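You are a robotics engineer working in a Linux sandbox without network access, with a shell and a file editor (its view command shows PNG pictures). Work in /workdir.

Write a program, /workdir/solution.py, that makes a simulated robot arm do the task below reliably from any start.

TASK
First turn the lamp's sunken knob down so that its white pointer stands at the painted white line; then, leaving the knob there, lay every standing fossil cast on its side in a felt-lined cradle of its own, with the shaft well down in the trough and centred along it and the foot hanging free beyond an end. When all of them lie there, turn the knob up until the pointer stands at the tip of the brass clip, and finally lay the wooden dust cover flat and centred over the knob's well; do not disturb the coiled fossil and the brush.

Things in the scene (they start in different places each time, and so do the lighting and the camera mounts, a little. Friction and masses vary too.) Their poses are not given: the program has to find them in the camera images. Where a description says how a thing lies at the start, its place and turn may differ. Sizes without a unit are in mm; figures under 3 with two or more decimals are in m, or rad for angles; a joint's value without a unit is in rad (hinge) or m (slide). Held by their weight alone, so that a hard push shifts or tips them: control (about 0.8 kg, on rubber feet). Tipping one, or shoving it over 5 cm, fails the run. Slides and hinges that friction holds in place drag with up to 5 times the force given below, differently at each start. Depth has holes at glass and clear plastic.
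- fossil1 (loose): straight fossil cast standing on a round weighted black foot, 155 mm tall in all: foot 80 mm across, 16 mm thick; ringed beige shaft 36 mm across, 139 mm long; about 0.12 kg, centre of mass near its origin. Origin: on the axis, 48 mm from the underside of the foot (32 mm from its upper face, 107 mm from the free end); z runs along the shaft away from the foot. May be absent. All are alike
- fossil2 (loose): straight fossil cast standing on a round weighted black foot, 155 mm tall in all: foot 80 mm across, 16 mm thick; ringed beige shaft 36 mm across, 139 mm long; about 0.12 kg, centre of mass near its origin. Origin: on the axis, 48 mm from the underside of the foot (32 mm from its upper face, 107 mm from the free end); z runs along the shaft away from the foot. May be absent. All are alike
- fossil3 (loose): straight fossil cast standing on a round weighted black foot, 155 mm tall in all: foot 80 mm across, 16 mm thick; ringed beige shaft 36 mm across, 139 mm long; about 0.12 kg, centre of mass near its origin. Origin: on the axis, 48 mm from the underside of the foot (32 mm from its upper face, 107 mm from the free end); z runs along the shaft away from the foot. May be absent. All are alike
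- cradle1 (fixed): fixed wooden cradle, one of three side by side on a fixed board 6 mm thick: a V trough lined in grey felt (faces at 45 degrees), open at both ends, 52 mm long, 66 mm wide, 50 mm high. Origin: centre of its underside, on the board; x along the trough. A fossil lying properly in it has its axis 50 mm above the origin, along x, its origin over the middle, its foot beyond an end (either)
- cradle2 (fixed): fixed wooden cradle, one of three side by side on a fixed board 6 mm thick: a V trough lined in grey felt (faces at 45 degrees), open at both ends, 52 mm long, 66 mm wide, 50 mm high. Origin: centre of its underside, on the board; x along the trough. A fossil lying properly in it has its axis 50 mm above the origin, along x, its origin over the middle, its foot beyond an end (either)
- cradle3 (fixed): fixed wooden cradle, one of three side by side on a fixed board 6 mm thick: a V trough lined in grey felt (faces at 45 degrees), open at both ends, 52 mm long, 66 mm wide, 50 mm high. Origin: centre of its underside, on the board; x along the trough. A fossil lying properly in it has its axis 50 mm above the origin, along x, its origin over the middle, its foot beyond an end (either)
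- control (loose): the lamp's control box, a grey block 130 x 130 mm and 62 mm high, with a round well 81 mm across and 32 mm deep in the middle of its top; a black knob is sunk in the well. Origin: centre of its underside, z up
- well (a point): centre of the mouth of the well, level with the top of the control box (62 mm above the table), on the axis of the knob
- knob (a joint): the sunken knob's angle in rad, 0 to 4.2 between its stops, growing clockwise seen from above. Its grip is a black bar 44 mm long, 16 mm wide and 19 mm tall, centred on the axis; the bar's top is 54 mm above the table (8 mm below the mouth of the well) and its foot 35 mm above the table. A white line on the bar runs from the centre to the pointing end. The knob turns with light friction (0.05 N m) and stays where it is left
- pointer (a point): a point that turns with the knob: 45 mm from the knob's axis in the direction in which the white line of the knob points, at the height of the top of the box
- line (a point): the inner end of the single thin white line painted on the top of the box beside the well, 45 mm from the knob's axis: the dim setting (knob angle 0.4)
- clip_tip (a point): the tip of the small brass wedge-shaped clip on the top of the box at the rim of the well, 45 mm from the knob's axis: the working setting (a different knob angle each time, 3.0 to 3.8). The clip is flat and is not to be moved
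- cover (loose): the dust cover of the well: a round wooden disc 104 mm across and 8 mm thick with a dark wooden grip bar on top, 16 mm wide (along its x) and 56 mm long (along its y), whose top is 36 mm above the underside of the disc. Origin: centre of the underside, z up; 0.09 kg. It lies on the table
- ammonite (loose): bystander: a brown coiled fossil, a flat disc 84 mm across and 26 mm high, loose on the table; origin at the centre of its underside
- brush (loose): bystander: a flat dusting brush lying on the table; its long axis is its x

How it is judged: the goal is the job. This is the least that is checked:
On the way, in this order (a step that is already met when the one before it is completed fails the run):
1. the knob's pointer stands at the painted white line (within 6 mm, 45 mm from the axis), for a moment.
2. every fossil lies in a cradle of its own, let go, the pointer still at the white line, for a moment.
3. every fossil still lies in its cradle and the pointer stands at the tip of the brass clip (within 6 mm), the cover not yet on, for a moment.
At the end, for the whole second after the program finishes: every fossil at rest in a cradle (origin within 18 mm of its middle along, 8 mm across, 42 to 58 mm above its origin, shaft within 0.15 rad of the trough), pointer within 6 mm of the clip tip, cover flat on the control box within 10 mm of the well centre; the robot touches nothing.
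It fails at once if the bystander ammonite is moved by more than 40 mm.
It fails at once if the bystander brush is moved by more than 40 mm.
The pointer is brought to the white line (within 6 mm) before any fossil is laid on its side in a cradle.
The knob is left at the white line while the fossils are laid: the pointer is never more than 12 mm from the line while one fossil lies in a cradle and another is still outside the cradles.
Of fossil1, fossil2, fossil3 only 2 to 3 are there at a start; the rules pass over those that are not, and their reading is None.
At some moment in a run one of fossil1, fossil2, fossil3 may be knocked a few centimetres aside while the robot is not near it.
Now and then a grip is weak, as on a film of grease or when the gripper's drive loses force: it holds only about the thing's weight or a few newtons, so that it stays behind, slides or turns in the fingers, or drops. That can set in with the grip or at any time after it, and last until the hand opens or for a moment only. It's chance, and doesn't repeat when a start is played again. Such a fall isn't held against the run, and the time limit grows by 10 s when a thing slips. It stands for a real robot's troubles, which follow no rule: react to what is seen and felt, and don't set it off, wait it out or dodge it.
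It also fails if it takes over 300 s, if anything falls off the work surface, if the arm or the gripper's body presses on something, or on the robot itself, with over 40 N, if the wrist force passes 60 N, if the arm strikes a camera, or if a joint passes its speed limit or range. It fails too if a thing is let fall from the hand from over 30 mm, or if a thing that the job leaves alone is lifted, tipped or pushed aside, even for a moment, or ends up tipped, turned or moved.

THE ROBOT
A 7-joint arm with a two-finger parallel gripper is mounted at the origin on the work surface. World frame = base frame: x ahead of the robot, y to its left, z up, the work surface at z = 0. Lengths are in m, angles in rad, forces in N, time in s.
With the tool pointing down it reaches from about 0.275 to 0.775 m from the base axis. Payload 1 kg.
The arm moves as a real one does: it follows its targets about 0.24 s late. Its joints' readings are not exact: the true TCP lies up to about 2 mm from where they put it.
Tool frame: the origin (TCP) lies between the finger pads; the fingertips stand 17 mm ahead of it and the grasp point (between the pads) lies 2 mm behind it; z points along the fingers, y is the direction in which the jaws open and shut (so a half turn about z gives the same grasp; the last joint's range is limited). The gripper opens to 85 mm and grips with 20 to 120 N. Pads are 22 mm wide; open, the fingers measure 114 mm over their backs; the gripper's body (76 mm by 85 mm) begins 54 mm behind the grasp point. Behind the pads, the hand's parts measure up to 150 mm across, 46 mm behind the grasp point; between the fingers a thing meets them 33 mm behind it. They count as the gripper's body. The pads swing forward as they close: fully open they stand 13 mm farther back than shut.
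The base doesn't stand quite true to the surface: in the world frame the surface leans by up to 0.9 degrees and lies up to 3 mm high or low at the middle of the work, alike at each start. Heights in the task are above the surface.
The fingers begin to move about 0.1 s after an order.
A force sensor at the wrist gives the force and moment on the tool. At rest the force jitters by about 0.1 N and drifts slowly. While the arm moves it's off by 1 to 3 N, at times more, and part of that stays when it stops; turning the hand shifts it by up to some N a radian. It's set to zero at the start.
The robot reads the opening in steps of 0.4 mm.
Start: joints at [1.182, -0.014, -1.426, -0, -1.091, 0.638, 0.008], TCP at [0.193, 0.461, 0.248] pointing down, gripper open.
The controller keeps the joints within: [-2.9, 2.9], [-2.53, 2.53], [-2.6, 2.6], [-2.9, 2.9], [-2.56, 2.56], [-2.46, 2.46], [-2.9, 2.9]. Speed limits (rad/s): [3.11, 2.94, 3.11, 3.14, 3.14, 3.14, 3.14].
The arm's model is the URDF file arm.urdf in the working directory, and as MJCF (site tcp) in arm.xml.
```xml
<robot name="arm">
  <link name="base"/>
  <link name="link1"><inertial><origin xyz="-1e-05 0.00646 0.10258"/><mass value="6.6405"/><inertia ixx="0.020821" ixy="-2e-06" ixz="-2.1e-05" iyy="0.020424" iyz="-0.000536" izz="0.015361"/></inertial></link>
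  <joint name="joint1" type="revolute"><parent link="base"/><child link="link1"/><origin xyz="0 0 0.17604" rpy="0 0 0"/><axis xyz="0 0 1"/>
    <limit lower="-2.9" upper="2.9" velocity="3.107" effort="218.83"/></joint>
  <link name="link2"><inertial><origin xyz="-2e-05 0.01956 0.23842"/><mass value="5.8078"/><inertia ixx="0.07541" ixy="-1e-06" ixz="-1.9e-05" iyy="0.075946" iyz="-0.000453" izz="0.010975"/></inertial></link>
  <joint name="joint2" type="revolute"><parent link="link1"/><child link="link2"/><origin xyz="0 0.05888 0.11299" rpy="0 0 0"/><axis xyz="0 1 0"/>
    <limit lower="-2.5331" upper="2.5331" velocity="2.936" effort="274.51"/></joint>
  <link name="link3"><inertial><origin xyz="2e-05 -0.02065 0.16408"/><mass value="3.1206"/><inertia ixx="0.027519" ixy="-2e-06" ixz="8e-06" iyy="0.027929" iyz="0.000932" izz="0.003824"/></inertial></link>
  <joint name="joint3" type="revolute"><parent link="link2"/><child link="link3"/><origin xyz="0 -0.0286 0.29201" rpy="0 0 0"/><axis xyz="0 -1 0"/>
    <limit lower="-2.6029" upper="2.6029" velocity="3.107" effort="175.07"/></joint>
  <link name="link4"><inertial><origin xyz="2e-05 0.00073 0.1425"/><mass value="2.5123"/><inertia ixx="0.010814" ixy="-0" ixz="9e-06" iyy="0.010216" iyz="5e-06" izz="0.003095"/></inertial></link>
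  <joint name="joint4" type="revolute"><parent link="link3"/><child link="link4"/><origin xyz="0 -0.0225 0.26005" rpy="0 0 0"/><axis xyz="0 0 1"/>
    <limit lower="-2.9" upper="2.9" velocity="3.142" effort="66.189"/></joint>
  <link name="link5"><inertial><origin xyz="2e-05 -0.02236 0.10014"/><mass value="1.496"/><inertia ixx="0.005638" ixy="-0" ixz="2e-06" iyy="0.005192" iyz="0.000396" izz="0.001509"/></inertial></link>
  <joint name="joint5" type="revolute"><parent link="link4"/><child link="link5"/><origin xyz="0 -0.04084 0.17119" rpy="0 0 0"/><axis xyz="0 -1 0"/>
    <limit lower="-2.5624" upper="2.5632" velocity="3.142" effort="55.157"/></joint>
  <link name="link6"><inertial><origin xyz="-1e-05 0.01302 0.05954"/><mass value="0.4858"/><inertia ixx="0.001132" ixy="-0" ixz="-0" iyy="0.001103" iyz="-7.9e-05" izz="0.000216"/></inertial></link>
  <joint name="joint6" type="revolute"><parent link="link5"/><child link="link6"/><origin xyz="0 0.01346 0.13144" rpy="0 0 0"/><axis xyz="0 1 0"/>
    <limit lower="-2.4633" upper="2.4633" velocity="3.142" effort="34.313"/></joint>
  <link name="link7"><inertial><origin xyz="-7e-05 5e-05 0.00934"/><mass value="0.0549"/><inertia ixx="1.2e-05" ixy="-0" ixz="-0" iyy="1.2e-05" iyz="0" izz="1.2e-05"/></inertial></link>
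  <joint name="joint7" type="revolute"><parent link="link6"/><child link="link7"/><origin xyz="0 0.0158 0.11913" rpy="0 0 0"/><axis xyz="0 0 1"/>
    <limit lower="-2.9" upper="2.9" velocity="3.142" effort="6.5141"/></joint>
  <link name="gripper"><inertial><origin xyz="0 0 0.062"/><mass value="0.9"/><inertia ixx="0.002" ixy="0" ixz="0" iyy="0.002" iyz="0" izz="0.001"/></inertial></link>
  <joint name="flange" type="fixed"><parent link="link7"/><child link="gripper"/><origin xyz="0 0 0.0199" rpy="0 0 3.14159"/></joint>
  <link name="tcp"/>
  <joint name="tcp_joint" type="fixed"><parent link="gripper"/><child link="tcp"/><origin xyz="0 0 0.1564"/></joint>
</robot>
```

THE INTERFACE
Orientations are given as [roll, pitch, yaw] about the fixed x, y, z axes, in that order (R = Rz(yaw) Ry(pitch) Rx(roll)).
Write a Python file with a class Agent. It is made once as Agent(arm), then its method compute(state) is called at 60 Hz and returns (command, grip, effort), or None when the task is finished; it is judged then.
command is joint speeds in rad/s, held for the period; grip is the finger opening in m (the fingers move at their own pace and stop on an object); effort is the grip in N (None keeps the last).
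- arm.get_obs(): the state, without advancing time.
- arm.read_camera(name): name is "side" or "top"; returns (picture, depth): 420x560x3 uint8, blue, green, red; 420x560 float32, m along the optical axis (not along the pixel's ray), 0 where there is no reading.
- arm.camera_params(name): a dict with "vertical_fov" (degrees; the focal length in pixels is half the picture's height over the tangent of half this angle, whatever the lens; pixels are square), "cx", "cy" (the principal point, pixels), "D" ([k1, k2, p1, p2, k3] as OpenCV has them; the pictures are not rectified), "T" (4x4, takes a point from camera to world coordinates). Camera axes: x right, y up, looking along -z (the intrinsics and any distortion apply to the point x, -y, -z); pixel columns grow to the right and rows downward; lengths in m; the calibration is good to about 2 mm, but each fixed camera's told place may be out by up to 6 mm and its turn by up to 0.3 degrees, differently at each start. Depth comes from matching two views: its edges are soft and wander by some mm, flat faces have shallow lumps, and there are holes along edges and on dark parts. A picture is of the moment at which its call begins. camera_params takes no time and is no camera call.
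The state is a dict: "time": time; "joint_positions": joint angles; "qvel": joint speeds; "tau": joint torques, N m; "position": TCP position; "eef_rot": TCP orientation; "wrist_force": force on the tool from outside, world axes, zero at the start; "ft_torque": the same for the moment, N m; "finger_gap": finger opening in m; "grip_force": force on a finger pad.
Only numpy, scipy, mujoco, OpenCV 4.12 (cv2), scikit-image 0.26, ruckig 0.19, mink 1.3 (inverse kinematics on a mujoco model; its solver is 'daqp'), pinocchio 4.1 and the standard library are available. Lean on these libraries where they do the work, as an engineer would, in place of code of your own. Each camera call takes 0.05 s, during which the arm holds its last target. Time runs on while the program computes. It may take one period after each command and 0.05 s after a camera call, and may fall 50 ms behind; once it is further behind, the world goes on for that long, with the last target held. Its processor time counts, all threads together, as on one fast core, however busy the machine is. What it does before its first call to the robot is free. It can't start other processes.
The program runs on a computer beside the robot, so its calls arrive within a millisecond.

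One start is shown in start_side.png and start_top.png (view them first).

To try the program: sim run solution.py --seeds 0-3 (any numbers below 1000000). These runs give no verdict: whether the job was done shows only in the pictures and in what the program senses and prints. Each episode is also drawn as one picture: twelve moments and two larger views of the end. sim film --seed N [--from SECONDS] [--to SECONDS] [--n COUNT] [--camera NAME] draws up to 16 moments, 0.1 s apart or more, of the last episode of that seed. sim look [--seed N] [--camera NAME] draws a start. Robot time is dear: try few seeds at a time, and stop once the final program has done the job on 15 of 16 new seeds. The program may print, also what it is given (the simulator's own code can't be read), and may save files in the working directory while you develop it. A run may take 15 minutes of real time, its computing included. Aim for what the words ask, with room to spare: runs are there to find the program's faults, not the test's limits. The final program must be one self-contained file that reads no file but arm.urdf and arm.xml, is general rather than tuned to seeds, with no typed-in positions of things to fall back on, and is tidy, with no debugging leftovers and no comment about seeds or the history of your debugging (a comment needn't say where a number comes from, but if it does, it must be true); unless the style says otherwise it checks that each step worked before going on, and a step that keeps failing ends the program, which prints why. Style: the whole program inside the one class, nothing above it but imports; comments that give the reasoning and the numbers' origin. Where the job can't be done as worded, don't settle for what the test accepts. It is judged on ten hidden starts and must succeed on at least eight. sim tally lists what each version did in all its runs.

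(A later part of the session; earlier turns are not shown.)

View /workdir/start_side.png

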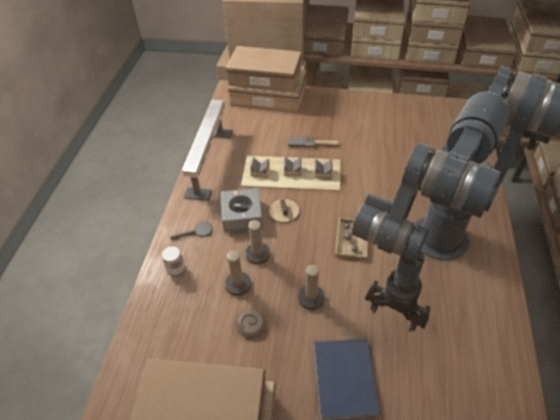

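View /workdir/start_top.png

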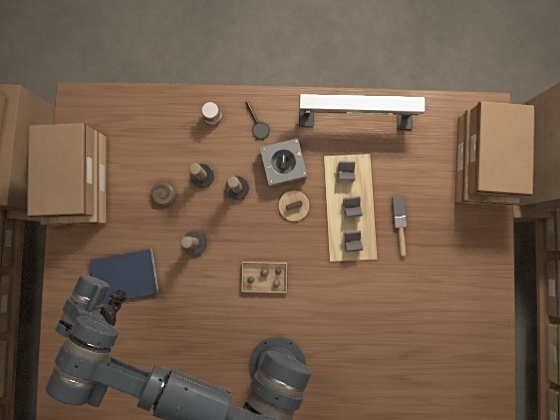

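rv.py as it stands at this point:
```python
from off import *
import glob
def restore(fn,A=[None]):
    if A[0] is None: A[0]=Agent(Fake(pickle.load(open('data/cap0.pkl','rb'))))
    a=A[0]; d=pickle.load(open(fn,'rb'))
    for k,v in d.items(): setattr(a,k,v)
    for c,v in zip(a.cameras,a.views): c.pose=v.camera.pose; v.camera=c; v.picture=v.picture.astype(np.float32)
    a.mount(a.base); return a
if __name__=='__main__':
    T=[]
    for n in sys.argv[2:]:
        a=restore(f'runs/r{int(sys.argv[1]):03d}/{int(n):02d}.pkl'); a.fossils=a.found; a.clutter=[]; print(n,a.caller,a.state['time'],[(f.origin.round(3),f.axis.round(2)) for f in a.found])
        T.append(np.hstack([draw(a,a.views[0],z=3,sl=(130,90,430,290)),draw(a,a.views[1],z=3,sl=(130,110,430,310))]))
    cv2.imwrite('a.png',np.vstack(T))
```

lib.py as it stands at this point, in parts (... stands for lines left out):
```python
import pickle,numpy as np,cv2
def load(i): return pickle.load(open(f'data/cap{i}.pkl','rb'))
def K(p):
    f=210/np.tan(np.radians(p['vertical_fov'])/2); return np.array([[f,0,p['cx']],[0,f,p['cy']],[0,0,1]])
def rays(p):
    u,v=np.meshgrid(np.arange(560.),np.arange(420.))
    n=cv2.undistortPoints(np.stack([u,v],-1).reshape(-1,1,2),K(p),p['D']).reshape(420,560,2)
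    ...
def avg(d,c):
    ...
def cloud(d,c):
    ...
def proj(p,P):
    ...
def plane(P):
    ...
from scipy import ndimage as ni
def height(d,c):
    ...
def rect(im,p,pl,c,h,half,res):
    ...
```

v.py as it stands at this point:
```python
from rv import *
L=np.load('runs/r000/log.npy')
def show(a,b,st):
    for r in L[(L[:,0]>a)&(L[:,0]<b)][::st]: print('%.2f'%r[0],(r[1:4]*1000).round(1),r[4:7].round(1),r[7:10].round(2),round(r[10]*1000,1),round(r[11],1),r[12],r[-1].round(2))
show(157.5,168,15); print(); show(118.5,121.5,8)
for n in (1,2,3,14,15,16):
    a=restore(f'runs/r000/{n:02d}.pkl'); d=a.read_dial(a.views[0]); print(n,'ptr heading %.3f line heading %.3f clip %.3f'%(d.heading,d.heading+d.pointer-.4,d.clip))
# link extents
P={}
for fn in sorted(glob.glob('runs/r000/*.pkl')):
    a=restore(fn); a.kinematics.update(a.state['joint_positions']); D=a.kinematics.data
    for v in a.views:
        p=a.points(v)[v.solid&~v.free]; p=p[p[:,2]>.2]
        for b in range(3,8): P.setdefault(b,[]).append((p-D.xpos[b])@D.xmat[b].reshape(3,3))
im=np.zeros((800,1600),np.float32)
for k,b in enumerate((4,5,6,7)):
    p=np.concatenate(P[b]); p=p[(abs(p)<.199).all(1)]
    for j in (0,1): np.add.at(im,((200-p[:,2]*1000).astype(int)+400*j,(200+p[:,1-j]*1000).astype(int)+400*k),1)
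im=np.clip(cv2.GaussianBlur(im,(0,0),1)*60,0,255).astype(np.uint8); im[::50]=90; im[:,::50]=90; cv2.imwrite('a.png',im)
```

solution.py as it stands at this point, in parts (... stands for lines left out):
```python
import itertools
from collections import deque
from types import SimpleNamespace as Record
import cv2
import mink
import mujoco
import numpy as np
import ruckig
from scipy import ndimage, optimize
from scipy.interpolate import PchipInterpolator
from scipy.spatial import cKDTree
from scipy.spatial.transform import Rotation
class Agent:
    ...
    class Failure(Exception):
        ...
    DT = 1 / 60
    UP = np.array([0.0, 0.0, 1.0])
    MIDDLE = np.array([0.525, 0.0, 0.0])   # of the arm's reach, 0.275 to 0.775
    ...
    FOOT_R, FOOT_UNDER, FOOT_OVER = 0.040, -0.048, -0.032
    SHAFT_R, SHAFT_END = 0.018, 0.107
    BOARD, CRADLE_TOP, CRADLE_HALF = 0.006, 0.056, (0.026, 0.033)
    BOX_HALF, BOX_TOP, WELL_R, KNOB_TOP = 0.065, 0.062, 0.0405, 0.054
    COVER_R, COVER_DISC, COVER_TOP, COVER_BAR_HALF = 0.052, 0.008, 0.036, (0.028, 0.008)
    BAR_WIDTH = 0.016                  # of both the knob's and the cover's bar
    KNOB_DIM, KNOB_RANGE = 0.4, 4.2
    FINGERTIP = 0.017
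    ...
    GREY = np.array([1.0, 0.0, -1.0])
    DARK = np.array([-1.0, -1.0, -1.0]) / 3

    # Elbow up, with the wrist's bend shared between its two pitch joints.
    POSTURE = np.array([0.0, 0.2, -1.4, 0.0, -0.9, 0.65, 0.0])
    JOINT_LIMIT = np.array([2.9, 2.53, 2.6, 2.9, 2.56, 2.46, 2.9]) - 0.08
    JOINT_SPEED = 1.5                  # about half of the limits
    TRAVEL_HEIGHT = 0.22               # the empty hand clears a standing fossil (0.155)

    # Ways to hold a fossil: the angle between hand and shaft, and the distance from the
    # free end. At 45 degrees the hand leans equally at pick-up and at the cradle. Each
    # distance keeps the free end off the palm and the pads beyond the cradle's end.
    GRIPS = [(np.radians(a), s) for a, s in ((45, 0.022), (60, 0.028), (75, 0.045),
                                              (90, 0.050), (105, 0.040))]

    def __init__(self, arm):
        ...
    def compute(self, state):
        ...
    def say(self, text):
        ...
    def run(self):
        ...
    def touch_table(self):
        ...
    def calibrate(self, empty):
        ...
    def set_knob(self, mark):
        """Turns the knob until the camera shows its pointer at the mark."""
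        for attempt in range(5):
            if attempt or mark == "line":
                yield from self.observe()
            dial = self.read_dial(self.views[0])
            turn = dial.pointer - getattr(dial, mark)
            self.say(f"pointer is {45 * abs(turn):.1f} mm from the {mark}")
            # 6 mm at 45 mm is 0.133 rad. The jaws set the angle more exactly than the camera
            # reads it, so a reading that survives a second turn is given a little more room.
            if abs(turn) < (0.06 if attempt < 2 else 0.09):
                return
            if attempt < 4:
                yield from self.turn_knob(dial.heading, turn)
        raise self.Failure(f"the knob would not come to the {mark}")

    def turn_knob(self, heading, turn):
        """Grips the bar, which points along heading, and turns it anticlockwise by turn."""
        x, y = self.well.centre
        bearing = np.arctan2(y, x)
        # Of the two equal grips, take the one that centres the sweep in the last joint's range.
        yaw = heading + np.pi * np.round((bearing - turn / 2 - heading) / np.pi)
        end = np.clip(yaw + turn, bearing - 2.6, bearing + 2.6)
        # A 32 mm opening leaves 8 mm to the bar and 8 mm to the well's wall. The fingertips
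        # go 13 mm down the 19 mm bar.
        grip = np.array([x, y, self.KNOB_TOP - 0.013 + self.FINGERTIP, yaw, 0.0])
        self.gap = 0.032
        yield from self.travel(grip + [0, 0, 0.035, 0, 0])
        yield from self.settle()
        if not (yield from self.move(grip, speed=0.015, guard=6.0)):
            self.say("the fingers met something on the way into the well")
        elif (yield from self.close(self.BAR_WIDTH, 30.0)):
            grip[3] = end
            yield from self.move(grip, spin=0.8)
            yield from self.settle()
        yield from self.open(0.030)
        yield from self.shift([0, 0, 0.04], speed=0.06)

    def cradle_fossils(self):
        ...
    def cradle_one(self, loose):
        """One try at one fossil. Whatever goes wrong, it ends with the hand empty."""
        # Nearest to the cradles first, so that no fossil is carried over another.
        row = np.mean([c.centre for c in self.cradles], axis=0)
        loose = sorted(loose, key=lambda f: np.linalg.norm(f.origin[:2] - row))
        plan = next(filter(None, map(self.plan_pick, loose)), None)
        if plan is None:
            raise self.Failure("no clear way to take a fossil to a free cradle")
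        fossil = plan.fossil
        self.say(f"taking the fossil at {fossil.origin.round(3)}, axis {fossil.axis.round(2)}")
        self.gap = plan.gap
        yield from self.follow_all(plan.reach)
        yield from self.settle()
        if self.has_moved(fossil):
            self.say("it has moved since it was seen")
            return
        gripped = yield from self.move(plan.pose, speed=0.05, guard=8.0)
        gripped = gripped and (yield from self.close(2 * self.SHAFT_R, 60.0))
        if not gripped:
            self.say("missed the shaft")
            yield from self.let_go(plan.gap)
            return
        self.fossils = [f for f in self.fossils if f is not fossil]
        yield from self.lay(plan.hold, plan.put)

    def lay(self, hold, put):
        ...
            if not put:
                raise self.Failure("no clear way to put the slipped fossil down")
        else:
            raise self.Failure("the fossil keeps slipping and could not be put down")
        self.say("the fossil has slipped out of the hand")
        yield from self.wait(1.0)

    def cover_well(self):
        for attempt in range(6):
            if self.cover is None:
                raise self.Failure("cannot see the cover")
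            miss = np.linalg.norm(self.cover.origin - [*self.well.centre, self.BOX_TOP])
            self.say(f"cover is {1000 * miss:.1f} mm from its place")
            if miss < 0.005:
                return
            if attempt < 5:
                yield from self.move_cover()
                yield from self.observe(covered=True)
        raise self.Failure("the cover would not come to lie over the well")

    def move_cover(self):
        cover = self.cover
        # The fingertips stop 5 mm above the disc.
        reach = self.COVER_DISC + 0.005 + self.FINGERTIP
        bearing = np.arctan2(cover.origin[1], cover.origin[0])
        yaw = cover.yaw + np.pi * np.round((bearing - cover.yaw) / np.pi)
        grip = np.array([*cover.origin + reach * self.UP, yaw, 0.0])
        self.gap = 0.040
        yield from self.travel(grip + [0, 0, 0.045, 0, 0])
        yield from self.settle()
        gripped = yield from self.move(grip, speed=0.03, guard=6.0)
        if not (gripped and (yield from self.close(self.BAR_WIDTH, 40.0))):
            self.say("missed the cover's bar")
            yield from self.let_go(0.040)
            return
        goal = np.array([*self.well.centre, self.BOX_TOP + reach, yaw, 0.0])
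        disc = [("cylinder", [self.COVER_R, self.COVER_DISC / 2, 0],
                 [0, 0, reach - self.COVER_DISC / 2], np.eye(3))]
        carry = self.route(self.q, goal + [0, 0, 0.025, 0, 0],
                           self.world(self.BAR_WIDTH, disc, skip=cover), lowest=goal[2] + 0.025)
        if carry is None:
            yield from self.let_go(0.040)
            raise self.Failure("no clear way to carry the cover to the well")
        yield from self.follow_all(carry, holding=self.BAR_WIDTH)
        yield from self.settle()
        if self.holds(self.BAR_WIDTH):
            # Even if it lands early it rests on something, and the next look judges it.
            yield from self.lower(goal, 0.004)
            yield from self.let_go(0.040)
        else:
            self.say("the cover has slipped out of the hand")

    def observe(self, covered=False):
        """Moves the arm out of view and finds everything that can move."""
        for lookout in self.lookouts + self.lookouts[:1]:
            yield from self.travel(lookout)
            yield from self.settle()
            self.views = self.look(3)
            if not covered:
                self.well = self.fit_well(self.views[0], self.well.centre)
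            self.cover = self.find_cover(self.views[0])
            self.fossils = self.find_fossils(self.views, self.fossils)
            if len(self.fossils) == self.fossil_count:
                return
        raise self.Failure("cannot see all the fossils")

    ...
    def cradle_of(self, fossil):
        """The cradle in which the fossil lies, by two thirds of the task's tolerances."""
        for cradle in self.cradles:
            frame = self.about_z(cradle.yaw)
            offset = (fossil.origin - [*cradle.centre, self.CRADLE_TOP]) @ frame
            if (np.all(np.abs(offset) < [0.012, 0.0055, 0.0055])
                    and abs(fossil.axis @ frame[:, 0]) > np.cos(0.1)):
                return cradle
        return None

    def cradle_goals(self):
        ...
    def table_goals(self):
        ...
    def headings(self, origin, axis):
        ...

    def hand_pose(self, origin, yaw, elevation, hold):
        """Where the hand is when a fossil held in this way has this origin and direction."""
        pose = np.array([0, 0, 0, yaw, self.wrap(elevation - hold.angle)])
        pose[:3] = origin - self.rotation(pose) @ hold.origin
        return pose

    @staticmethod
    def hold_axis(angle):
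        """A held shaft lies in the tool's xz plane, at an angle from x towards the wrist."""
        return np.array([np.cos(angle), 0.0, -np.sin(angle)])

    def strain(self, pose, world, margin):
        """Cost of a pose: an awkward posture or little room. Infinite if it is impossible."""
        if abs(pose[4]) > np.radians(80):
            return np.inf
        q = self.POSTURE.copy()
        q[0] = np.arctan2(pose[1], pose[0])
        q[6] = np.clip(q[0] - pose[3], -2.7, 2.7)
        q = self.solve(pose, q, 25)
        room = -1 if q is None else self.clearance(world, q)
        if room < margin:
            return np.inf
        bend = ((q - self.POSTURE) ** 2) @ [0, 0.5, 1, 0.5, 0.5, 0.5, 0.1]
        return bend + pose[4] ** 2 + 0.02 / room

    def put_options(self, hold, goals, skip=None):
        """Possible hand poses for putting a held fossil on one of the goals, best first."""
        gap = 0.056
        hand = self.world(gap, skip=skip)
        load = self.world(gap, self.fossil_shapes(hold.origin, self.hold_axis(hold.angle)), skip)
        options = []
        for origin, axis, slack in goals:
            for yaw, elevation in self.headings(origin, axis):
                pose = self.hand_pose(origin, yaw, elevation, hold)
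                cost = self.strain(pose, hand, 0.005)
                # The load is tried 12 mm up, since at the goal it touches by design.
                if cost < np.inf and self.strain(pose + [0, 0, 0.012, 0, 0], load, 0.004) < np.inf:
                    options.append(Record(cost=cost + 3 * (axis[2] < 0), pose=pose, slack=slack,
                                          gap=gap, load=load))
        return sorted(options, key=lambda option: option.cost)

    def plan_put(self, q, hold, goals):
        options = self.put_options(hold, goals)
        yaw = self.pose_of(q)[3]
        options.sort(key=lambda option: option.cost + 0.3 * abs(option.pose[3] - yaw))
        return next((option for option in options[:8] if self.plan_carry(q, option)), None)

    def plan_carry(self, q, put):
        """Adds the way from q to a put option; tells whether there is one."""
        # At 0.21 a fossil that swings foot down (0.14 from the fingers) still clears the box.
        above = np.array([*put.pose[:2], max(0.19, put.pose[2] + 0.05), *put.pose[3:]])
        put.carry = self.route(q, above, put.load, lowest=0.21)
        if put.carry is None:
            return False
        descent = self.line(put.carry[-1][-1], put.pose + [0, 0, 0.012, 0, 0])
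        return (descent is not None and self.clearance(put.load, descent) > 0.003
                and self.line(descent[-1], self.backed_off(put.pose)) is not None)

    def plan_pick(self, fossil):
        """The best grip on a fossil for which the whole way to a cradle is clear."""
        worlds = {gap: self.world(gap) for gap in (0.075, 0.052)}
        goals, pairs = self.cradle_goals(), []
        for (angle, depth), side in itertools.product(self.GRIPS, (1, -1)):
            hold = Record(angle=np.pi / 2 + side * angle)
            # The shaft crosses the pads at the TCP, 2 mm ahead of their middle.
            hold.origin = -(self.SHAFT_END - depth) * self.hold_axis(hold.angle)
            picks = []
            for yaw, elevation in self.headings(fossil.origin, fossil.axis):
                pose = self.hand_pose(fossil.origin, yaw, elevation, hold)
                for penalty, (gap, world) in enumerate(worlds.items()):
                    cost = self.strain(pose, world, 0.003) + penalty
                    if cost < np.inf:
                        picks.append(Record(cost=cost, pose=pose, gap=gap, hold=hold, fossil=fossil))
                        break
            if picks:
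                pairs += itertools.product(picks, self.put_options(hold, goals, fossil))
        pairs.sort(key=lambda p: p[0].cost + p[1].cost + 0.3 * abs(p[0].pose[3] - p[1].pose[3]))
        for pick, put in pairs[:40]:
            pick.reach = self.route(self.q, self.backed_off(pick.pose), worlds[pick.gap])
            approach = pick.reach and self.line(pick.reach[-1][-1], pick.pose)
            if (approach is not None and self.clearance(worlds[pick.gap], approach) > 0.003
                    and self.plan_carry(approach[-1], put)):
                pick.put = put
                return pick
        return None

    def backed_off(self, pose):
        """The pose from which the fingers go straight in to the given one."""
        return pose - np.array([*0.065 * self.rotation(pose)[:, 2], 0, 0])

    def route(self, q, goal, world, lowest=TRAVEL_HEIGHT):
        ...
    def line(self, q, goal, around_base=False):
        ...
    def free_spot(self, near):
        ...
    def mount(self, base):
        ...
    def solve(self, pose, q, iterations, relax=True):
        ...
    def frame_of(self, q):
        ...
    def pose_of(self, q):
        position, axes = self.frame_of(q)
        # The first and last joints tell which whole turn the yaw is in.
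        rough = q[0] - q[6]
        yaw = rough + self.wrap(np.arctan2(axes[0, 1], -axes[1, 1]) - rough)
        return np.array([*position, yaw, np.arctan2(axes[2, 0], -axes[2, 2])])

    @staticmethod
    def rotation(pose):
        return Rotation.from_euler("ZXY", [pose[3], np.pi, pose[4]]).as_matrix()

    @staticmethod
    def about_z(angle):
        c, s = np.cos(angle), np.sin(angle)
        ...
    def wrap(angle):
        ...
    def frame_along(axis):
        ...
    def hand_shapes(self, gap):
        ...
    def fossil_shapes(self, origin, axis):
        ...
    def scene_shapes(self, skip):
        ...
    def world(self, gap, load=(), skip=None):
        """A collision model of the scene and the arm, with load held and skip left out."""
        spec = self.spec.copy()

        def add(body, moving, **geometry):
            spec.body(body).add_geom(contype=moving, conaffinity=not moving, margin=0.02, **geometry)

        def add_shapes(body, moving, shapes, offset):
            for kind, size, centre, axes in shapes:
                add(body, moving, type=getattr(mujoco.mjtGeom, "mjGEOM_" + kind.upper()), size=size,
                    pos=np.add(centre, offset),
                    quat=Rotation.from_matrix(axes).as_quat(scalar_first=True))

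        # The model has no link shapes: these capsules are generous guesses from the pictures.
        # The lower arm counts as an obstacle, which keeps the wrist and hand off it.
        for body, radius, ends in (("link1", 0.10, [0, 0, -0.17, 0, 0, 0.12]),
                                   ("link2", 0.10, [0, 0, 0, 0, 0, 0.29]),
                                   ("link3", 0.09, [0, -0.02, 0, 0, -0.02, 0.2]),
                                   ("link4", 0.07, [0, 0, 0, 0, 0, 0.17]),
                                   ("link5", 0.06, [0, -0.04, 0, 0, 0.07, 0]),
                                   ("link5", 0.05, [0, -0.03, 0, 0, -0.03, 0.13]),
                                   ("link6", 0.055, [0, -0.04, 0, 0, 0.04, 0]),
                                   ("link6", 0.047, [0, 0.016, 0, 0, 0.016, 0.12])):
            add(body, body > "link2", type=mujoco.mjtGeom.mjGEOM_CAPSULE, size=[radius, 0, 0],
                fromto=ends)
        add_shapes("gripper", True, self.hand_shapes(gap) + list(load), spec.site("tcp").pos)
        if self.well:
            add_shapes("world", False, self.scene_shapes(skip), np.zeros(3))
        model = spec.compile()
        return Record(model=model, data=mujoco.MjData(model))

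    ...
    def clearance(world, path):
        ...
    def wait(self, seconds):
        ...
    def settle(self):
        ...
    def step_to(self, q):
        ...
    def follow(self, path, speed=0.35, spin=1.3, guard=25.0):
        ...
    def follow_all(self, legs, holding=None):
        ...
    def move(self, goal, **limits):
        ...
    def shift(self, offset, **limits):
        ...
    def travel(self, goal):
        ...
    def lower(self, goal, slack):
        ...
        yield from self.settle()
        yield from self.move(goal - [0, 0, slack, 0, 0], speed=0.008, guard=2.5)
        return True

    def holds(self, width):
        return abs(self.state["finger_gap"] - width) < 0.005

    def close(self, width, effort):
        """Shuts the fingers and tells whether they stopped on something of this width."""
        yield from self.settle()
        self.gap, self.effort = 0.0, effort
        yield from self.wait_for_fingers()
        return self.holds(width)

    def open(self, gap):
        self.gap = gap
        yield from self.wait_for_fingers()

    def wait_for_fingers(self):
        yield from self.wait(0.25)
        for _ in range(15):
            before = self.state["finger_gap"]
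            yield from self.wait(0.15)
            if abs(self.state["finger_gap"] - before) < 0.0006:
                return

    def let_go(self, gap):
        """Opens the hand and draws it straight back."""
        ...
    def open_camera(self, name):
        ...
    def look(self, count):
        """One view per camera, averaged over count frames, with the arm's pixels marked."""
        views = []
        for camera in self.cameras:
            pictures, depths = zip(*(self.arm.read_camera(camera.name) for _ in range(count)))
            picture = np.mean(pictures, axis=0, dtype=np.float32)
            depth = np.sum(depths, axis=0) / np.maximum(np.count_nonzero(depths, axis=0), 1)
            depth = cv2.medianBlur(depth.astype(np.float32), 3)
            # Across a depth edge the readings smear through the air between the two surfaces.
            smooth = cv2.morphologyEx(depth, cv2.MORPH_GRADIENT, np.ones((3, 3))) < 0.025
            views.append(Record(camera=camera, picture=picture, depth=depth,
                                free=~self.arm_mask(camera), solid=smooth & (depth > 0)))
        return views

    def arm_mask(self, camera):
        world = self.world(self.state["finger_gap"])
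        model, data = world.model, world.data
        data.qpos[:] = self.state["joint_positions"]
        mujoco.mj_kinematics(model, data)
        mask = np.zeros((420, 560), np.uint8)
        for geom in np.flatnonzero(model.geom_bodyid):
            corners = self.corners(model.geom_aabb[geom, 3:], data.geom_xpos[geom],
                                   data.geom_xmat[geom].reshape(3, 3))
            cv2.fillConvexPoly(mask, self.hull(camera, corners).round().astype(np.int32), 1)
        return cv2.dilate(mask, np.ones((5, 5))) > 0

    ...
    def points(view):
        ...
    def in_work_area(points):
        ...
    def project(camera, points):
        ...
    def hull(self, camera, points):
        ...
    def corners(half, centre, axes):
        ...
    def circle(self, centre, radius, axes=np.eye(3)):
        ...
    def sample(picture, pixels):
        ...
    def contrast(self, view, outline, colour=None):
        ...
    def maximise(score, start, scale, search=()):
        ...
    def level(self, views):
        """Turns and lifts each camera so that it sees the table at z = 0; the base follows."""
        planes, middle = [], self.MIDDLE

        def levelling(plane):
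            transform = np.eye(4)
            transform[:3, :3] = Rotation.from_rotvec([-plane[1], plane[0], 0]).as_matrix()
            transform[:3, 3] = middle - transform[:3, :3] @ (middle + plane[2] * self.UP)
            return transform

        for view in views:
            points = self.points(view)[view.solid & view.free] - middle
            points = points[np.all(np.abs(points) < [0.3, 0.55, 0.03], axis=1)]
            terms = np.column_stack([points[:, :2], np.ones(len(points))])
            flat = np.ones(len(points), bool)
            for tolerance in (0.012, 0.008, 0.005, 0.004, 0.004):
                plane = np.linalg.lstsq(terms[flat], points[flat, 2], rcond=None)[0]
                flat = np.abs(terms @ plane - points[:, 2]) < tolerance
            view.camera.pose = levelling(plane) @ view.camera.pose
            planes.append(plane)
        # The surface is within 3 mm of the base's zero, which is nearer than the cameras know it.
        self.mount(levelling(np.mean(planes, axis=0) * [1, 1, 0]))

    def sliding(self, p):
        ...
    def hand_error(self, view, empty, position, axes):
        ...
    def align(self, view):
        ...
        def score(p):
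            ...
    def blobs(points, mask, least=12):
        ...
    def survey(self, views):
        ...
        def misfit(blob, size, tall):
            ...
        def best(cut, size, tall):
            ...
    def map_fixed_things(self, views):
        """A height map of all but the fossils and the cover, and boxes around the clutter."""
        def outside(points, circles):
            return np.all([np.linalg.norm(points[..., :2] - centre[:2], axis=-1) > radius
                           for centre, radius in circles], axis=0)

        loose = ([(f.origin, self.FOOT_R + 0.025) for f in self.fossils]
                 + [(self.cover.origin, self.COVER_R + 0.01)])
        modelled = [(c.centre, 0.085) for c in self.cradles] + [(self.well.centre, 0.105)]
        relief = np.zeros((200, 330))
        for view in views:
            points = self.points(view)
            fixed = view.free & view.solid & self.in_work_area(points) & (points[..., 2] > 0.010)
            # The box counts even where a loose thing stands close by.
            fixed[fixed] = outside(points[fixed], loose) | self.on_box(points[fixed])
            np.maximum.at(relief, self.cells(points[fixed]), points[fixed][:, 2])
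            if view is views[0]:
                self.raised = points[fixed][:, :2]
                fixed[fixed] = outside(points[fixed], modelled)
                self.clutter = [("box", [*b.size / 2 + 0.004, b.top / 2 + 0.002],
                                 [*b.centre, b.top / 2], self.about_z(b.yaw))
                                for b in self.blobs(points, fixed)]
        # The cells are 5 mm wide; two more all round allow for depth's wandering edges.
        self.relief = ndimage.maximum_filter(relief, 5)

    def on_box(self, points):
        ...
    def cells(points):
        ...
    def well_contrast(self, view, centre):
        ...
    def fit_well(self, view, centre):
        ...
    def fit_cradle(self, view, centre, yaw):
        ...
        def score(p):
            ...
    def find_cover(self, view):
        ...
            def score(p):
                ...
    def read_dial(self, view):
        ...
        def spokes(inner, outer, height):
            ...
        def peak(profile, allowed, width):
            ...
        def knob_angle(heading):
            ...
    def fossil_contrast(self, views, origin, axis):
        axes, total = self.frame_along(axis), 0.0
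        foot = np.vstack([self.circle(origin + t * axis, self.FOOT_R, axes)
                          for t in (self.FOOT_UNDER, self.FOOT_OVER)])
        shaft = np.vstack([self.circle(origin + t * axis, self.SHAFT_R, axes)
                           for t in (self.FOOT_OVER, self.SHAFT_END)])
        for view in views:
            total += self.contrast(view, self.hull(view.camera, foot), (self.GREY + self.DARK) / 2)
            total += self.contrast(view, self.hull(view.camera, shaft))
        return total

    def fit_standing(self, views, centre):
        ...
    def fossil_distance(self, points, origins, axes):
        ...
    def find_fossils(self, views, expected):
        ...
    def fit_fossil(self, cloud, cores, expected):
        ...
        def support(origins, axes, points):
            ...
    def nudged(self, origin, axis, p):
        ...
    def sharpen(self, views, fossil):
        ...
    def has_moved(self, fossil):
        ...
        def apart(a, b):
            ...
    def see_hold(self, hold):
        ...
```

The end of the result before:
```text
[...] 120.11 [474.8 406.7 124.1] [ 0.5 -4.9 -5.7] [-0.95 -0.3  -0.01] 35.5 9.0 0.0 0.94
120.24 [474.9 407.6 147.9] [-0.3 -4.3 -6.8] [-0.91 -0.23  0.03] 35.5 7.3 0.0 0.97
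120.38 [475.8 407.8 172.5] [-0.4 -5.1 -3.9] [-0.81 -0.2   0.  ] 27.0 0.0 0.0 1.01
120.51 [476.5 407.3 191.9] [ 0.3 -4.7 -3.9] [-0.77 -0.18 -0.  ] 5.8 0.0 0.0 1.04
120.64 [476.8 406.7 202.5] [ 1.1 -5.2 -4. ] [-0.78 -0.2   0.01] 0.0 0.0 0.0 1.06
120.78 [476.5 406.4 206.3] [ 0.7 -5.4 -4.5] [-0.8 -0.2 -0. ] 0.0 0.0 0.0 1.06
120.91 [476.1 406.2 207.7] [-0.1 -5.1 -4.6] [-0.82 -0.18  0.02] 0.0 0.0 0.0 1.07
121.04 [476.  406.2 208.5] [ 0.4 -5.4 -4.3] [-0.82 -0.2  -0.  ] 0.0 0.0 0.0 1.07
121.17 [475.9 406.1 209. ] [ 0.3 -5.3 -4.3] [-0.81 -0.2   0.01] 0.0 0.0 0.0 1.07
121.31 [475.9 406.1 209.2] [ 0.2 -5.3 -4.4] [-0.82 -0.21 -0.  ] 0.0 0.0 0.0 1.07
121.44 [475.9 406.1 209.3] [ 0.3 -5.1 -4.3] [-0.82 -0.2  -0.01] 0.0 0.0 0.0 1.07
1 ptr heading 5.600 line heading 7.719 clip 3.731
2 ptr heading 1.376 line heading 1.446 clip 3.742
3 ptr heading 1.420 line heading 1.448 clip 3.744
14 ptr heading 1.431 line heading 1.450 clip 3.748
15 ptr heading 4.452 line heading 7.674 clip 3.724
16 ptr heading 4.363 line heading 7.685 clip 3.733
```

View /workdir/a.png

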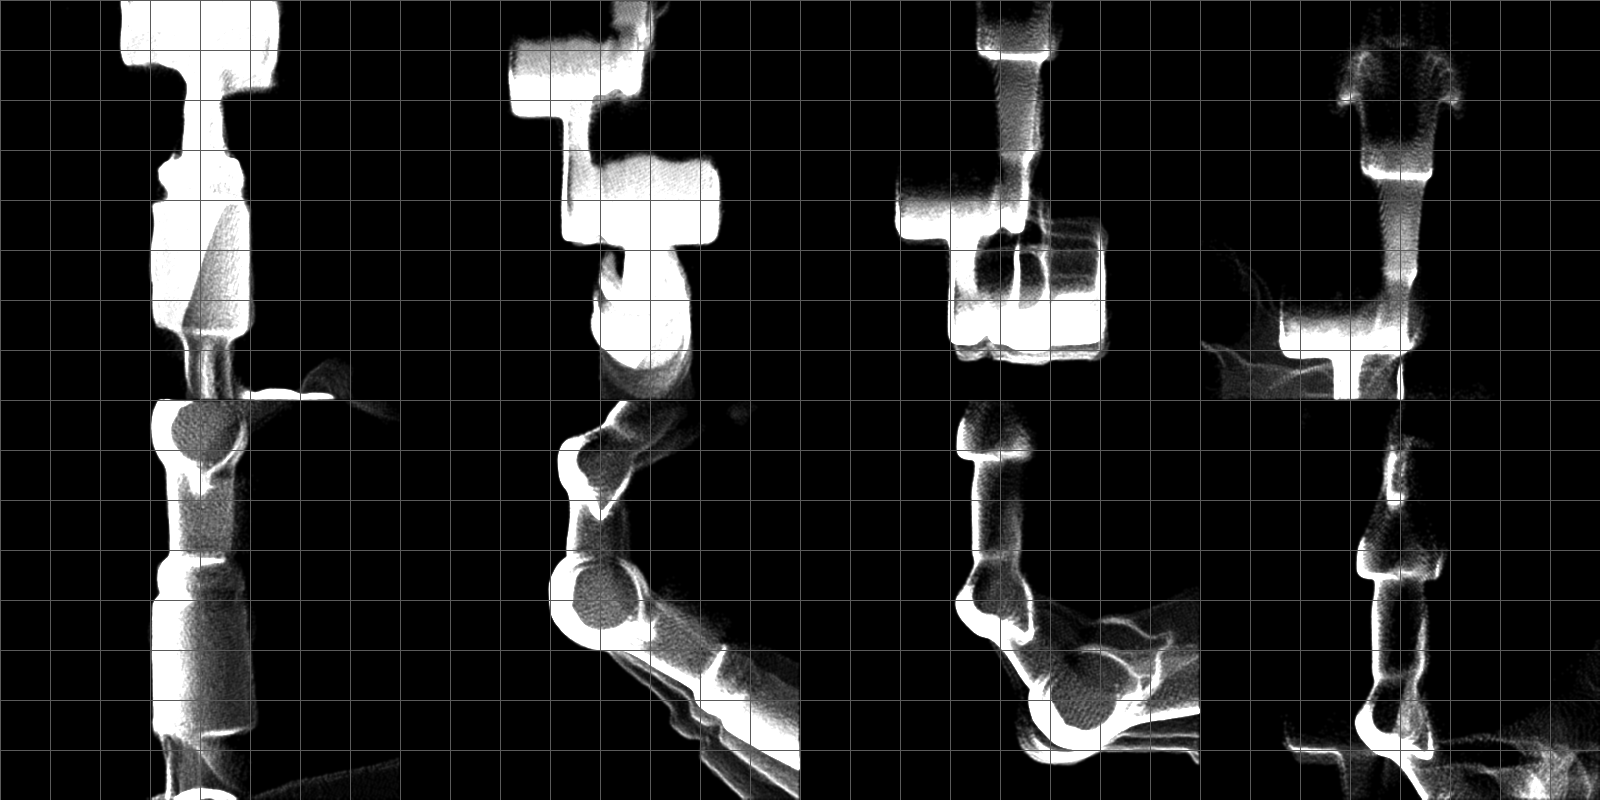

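```bash
cd /workdir; cat > ed.py <<'E'
s=open('solution.py').read()
def between(a,b,new):
    global s
    i=s.index(a); j=s.index(b,i); s=s[:i]+new+s[j:]
def rep(a,b):
    global s
    assert s.count(a)==1,(a,s.count(a)); s=s.replace(a,b)
def save(): open('solution.py','w').write(s)
E
cat > e1.py <<'E'
import ed; from ed import between,rep
between("        # The model has no link shapes","        add_shapes(\"gripper\"",'''        # The lower arm counts as an obstacle, which keeps the wrist and hand off it.
        for body, radius, ends in self.LINKS:
            add(body, body > "link3", type=mujoco.mjtGeom.mjGEOM_CYLINDER, size=[radius, 0, 0],
                fromto=ends)
''')
rep("    # Ways to hold a fossil",'''    # The arm's model has no shapes. These cylinders (body, radius, two ends) enclose the
    # links as the depth cameras show them.
    LINKS = [("link1", 0.115, [0, 0, -0.17, 0, 0, 0.11]),
             ("link2", 0.09, [0, -0.16, 0, 0, 0.10, 0]),
             ("link2", 0.09, [0, 0.03, 0, 0, 0.03, 0.29]),
             ("link3", 0.085, [0, -0.12, 0, 0, 0.12, 0]),
             ("link3", 0.06, [0, -0.02, 0, 0, -0.02, 0.13]),
             ("link4", 0.055, [0, 0, -0.14, 0, 0, 0.05]),
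             ("link4", 0.042, [0, 0, 0.05, 0, 0, 0.17]),
             ("link5", 0.053, [0, -0.043, 0, 0, 0.123, 0]),
             ("link5", 0.036, [0, -0.025, 0, 0, -0.025, 0.13]),
             ("link6", 0.044, [0, -0.108, 0, 0, 0.033, 0]),
             ("link6", 0.032, [0, 0.016, 0, 0, 0.016, 0.14])]

    # Ways to hold a fossil''')
between("    def arm_mask","    @staticmethod\n    def points",'''    def arm_mask(self, camera, world, q):
        """The pixels that the arm covers at q, and three more for depth's soft edges."""
        model, data = world.model, world.data
        data.qpos[:] = q
        mujoco.mj_kinematics(model, data)
        mask = np.zeros((420, 560), np.uint8)
        for geom in np.flatnonzero(model.geom_bodyid):
            size, centre = model.geom_size[geom], data.geom_xpos[geom]
            axes = data.geom_xmat[geom].reshape(3, 3)
            if model.geom_type[geom] == mujoco.mjtGeom.mjGEOM_BOX:
                points = self.corners(size, centre, axes)
            else:
                points = self.cylinder(centre, axes, size[0], -size[1], size[1])
            cv2.fillConvexPoly(mask, self.hull(camera, points).round().astype(np.int32), 1)
        return cv2.dilate(mask, np.ones((7, 7))) > 0

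''')
rep("""        views = []
        for camera""","""        views, world = [], self.world(self.state["finger_gap"])
        for camera""")
rep("""            views.append(Record(camera=camera, picture=picture, depth=depth,
                                free=~self.arm_mask(camera), solid=smooth & (depth > 0)))""",
"""            free = ~self.arm_mask(camera, world, self.state["joint_positions"])
            views.append(Record(camera=camera, picture=picture, depth=depth, free=free,
                                solid=smooth & (depth > 0)))""")
rep("    @staticmethod\n    def sample",'''    def cylinder(self, origin, axes, radius, low, high):
        return np.vstack([self.circle(origin + t * axes[:, 2], radius, axes) for t in (low, high)])

    @staticmethod
    def sample''')
between("        foot = np.vstack([self.circle","        for view in views:\n            total",'''        foot = self.cylinder(origin, axes, self.FOOT_R, self.FOOT_UNDER, self.FOOT_OVER)
        shaft = self.cylinder(origin, axes, self.SHAFT_R, self.FOOT_OVER, self.SHAFT_END)
''')
between("    def plan_carry","    def plan_pick",'''    def plan_carry(self, q, put):
        """Adds the way from q to a put option; tells whether there is one.

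        The way ends high over the goal, where the hold is checked. If the arm would hide the
        fossil there, the hand leans over to raise the foot into view.
        """
        raise_foot = -np.sign(np.cos(put.pose[4] + put.hold.angle))
        put.above = put.pose + [0, 0, 0.06, 0, 0]
        for lean in (0.0, 0.3, 0.6):
            # At 0.21 a fossil that swings foot down (0.14 from the fingers) still clears the box.
            shown = np.array([*put.pose[:2], max(0.21, put.above[2]), *put.pose[3:]])
            shown[4] += raise_foot * lean
            end = self.solve(shown, put.q, 15)
            if end is None or not self.in_view(end, put.hold, put.hand):
                continue
            put.carry = self.route(q, shown, put.load, lowest=shown[2])
            if put.carry is None:
                continue
            descent = [put.carry[-1][-1]]
            for pose in (put.above, put.pose + [0, 0, 0.012, 0, 0], self.backed_off(put.pose)):
                descent = self.line(descent[-1], pose)
                if descent is None or self.clearance(put.load, descent) < 0.003:
                    break
            else:
                return True
        return False

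    def in_view(self, q, hold, world):
        """Whether a camera would see the foot and the near half of a held fossil at q."""
        position, axes = self.frame_of(q)
        along = np.outer(np.linspace(self.FOOT_UNDER, 0.02, 5), self.hold_axis(hold.angle))
        points = position + (hold.origin + along) @ axes.T
        for camera in self.cameras:
            columns, rows = np.clip(self.project(camera, points), 0, [559, 419]).astype(int).T
            if not self.arm_mask(camera, world, q)[rows, columns].any():
                return True
        return False

''')
rep('''            for pose in (put.above, put.pose + [0, 0, 0.012, 0, 0], self.backed_off(put.pose)):
                descent = self.line(descent[-1], pose)
                if descent is None or self.clearance(put.load, descent) < 0.003:''','''            for pose, world in ((put.above, put.load), (put.pose + [0, 0, 0.012, 0, 0], put.load),
                                (self.backed_off(put.pose), put.hand)):
                descent = self.line(descent[-1], pose)
                if descent is None or self.clearance(world, descent) < 0.003:''')
between("    def strain","    def plan_put",'''    def strain(self, pose, world, margin):
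        """Cost of a pose (awkward posture, little room; infinite if impossible), and its joints."""
        q = self.POSTURE.copy()
        q[0] = np.arctan2(pose[1], pose[0])
        q[6] = np.clip(q[0] - pose[3], -2.7, 2.7)
        q = self.solve(pose, q, 25) if abs(pose[4]) < np.radians(80) else None
        room = -1 if q is None else self.clearance(world, q)
        if room < margin:
            return np.inf, None
        bend = ((q - self.POSTURE) ** 2) @ [0, 0.5, 1, 0.5, 0.5, 0.5, 0.1]
        return bend + pose[4] ** 2 + 0.02 / room, q

    def put_options(self, hold, goals, skip=None):
        """Possible hand poses for putting a held fossil on one of the goals."""
        hand = self.world(self.RELEASE_GAP, skip=skip)
        load = self.world(2 * self.SHAFT_R,
                          self.fossil_shapes(hold.origin, self.hold_axis(hold.angle)), skip)
        options = []
        for origin, axis, slack in goals:
            for yaw, elevation in self.headings(origin, axis):
                pose = self.hand_pose(origin, yaw, elevation, hold)
                cost, q = self.strain(pose, hand, 0.005)
                # The load is tried 12 mm up, since at the goal it touches by design.
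                if cost < np.inf and self.strain(pose + [0, 0, 0.012, 0, 0], load, 0.004)[0] < np.inf:
                    # Laid on the table a fossil rolls, so standing it is preferred.
                    options.append(Record(cost=cost + 3 * (axis[2] < 0), pose=pose, q=q, hold=hold,
                                          slack=slack, hand=hand, load=load))
        return options

''')
rep("cost = self.strain(pose, world, 0.003) + penalty","cost = self.strain(pose, world, 0.003)[0] + penalty")
rep("    TRAVEL_HEIGHT =","    RELEASE_GAP = 0.056                # 10 mm either side of a shaft\n    TRAVEL_HEIGHT =")
between("        yield from self.lay(plan.hold","    def cover_well",'''        yield from self.lay(plan.put)

    def lay(self, put):
        """Carries the held fossil to its cradle, or back to the table if it keeps slipping."""
        width, hold = 2 * self.SHAFT_R, put.hold
        for attempt in range(6):
            yield from self.follow_all(put.carry, holding=width)
            yield from self.settle()
            if not self.holds(width):
                break
            hold = self.see_hold(hold)
            if hold is put.hold:
                yield from self.move(put.above, speed=0.25)
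                yield from self.settle()
                if not self.holds(width):
                    break
                if (yield from self.lower(put.pose, put.slack)):
                    yield from self.let_go(self.RELEASE_GAP)
                    return
                self.say("it touched down too early")
                yield from self.move(put.above)
                yield from self.move(self.pose_of(put.carry[-1][-1]))
                yield from self.settle()
                if not self.holds(width):
                    break
                hold = self.see_hold(hold)
            else:
                self.say("it has slipped in the fingers")
            # The new hold is allowed for twice. After that the grip is not to be trusted,
            # and the fossil goes on the table to be gripped afresh.
            put = attempt < 2 and self.plan_put(self.q, hold, self.cradle_goals())
            put = put or self.plan_put(self.q, hold, self.table_goals())
            if not put:
                raise self.Failure("no clear way to put the slipped fossil down")
        else:
            raise self.Failure("the fossil keeps slipping and could not be put down")
        self.say("the fossil has slipped out of the hand")

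''')
rep('''            if attempt or mark == "line":
                yield from self.observe()
''','''            if attempt:
                yield from self.observe()
''')
rep("self.close(self.BAR_WIDTH, 30.0)","self.close(self.BAR_WIDTH, 70.0)")
rep("self.close(self.BAR_WIDTH, 40.0)","self.close(self.BAR_WIDTH, 60.0)")
rep('''"""The cradle in which the fossil lies, by two thirds of the task's tolerances."""''','''"""The cradle in which the fossil lies.

        Along and across the limits are tighter than the task's. Height and pitch are read
        less well, but a shaft that is over the middle and not down in the V is 20 mm high.
        """''')
rep("[0.012, 0.0055, 0.0055]","[0.010, 0.006, 0.010]"); rep("np.cos(0.1))","np.cos(0.14))")
between("    def close(","    def open(",'''    def close(self, width, effort):
        """Shuts the fingers and tells whether they hold something of this width firmly."""
        yield from self.settle()
        opening = self.gap
        for _ in range(3):
            self.gap, self.effort = 0.0, effort
            yield from self.wait_for_fingers()
            if not self.holds(width):
                return False
            if self.state["grip_force"] > effort / 2:
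                return True
            self.say("the grip feels weak")
            yield from self.open(opening)
        return False

''')
rep("            self.cover = self.find_cover(self.views[0])\n","            # Until the cover is handled, one hidden by a fallen fossil is where it was.\n            self.cover = self.find_cover(self.views[0]) or (None if covered else self.cover)\n")
rep("speed=0.015, guard=6.0","speed=0.02, guard=6.0")
ed.save()
E
python3 e1.py; cat > v.py <<'E'
from rv import *
for i in range(16):
    A,v=start(pickle.load(open(f'data/cap{i}.pkl','rb'))); a=A.read_dial(v[0])
    c=A.well; A.well=A.fit_well(v[1],c.centre)
    try: b=A.read_dial(v[1]); print(i,'dwell',(1000*(A.well.centre-c.centre)).round(1),'line %.3f clip %.3f ptr %.3f'%tuple(A.wrap(np.array([a.heading+a.pointer-b.heading-b.pointer,a.heading+a.pointer-a.clip-(b.heading+b.pointer-b.clip),a.heading-b.heading]))),end=' ')
    except Exception as e: print(i,e,end=' ')
    A.well=c; t=time.process_time()
    for f in A.fossils:
        p=A.plan_pick(f); print('|',None if p is None else '%.0f %.2f->%.2f'%(np.degrees(p.hold.angle),p.pose[4],p.put.pose[4])+' show %.2f'%A.pose_of(p.put.carry[-1][-1])[4],end=' ')
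    print('%.1fs'%((time.process_time()-t)/len(A.fossils)))
T=[]
for fn in sorted(glob.glob('runs/r000/*.pkl')):
    a=restore(fn); w=a.world(a.state['finger_gap']); o=[]
    for v in a.views:
        v.free=~a.arm_mask(v.camera,w,a.state['joint_positions']); p=a.points(v); o.append((v.free&v.solid&a.in_work_area(p)&(p[...,2]>.28)&(abs(p[...,1])<.55)).sum())
    print(fn,a.caller,o)
    if fn[-6:-4] in('05','07','14'): T.append(np.hstack([draw(a,v,z=1,sl=(0,0,560,420)) for v in a.views]))
cv2.imwrite('a.png',np.vstack(T))
E
python3 v.py
```

View /workdir/a.png

```text
0 dwell [0.6 0.1] line -0.017 clip 0.015 ptr 0.046 | 15 1.31->-0.26 show -0.26 | 165 -1.31->0.26 show 0.56 | 165 -1.31->0.26 show 0.56 0.3s
1 dwell [-0.  -0.4] line 0.008 clip 0.014 ptr 0.114 | 165 -1.31->0.26 show 0.56 | 165 -1.31->0.26 show 0.56 0.3s
2 dwell [ 0.3 -0.8] line 0.007 clip -0.001 ptr 0.005 | 15 1.31->-0.26 show -0.26 | 165 -1.31->0.26 show 0.56 | 15 1.31->-0.26 show -0.26 0.3s
3 dwell [0.5 0.5] line -0.020 clip 0.031 ptr 0.100 | 165 -1.31->0.26 show 0.56 | 165 -1.31->0.26 show 0.26 0.3s
4 dwell [0.5 1.5] line 0.001 clip 0.013 ptr 0.135 | 165 -1.31->0.26 show 0.56 | 15 1.31->-0.26 show -0.26 0.3s
5 dwell [-0.7 -0.9] line -0.006 clip 0.008 ptr 0.049 | 165 -1.31->0.26 show 0.56 | 165 -1.31->0.26 show 0.56 0.4s
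6 dwell [-0.2 -0.9] line 0.012 clip 0.013 ptr 0.119 | 15 1.31->-0.26 show -0.26 | 165 -1.31->0.26 show 0.56 0.3s
7 dwell [0.4 0.5] line -0.007 clip 0.028 ptr 0.058 | 165 -1.31->0.26 show 0.26 | 45 0.79->-0.79 show -0.79 | 165 -1.31->0.26 show 0.56 0.3s
8 dwell [0.2 2.4] line -0.012 clip 0.010 ptr -0.005 | 165 -1.31->0.26 show 0.56 | 45 0.79->-0.79 show -0.79 | 165 -1.31->0.26 show 0.56 0.3s
9 dwell [-0.5 -0.1] line -0.006 clip 0.024 ptr 0.197 | 165 -1.31->0.26 show 0.56 | 45 0.79->-0.79 show -0.79 0.3s
10 dwell [ 0.  -1.1] line 0.005 clip 0.010 ptr 0.156 | 165 -1.31->0.26 show 0.26 | 165 -1.31->0.26 show 0.56 | 45 0.79->-0.79 show -0.79 0.3s
11 dwell [-0.3  0.9] line 0.007 clip 0.004 ptr 0.143 | 165 -1.31->0.26 show 0.56 | 15 1.31->-0.26 show -0.26 0.3s
12 dwell [ 1.5 -0.6] line -0.020 clip -0.005 ptr 0.073 | 165 -1.31->0.26 show 0.56 | 165 -1.31->0.26 show 0.56 | 15 1.31->-0.26 show -0.26 0.3s
13 dwell [ 0.9 -0.4] line -0.013 clip 0.017 ptr 0.306 | 45 0.79->-0.79 show -0.79 | 165 -1.31->0.26 show 0.56 | 165 -1.31->0.26 show 0.56 0.3s
14 dwell [ 0.4 -0.9] line 0.218 clip 0.013 ptr 0.124 | 165 -1.31->0.26 show 0.56 | 165 -1.31->0.26 show 0.56 0.3s
15 dwell [-0.8 -0.4] line -0.001 clip 0.002 ptr 0.077 | 15 1.31->-0.26 show -0.26 | 165 -1.31->0.26 show 0.56 | 45 0.79->-0.79 show -0.79 0.3s
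runs/r000/01.pkl observe [np.int64(0), np.int64(0)]
runs/r000/02.pkl observe [np.int64(0), np.int64(0)]
runs/r000/03.pkl observe [np.int64(0), np.int64(0)]
runs/r000/04.pkl has_moved [np.int64(0), np.int64(0)]
runs/r000/05.pkl see_hold [np.int64(0), np.int64(0)]
runs/r000/06.pkl observe [np.int64(0), np.int64(0)]
runs/r000/07.pkl has_moved [np.int64(0), np.int64(0)]
runs/r000/08.pkl see_hold [np.int64(0), np.int64(0)]
runs/r000/09.pkl observe [np.int64(0), np.int64(0)]
runs/r000/10.pkl has_moved [np.int64(0), np.int64(0)]
runs/r000/11.pkl observe [np.int64(0), np.int64(0)]
runs/r000/12.pkl has_moved [np.int64(0), np.int64(0)]
runs/r000/13.pkl see_hold [np.int64(0), np.int64(0)]
runs/r000/14.pkl observe [np.int64(0), np.int64(0)]
runs/r000/15.pkl observe [np.int64(0), np.int64(0)]
runs/r000/16.pkl observe [np.int64(0), np.int64(0)]
runs/r000/17.pkl observe [np.int64(0), np.int64(0)]
```

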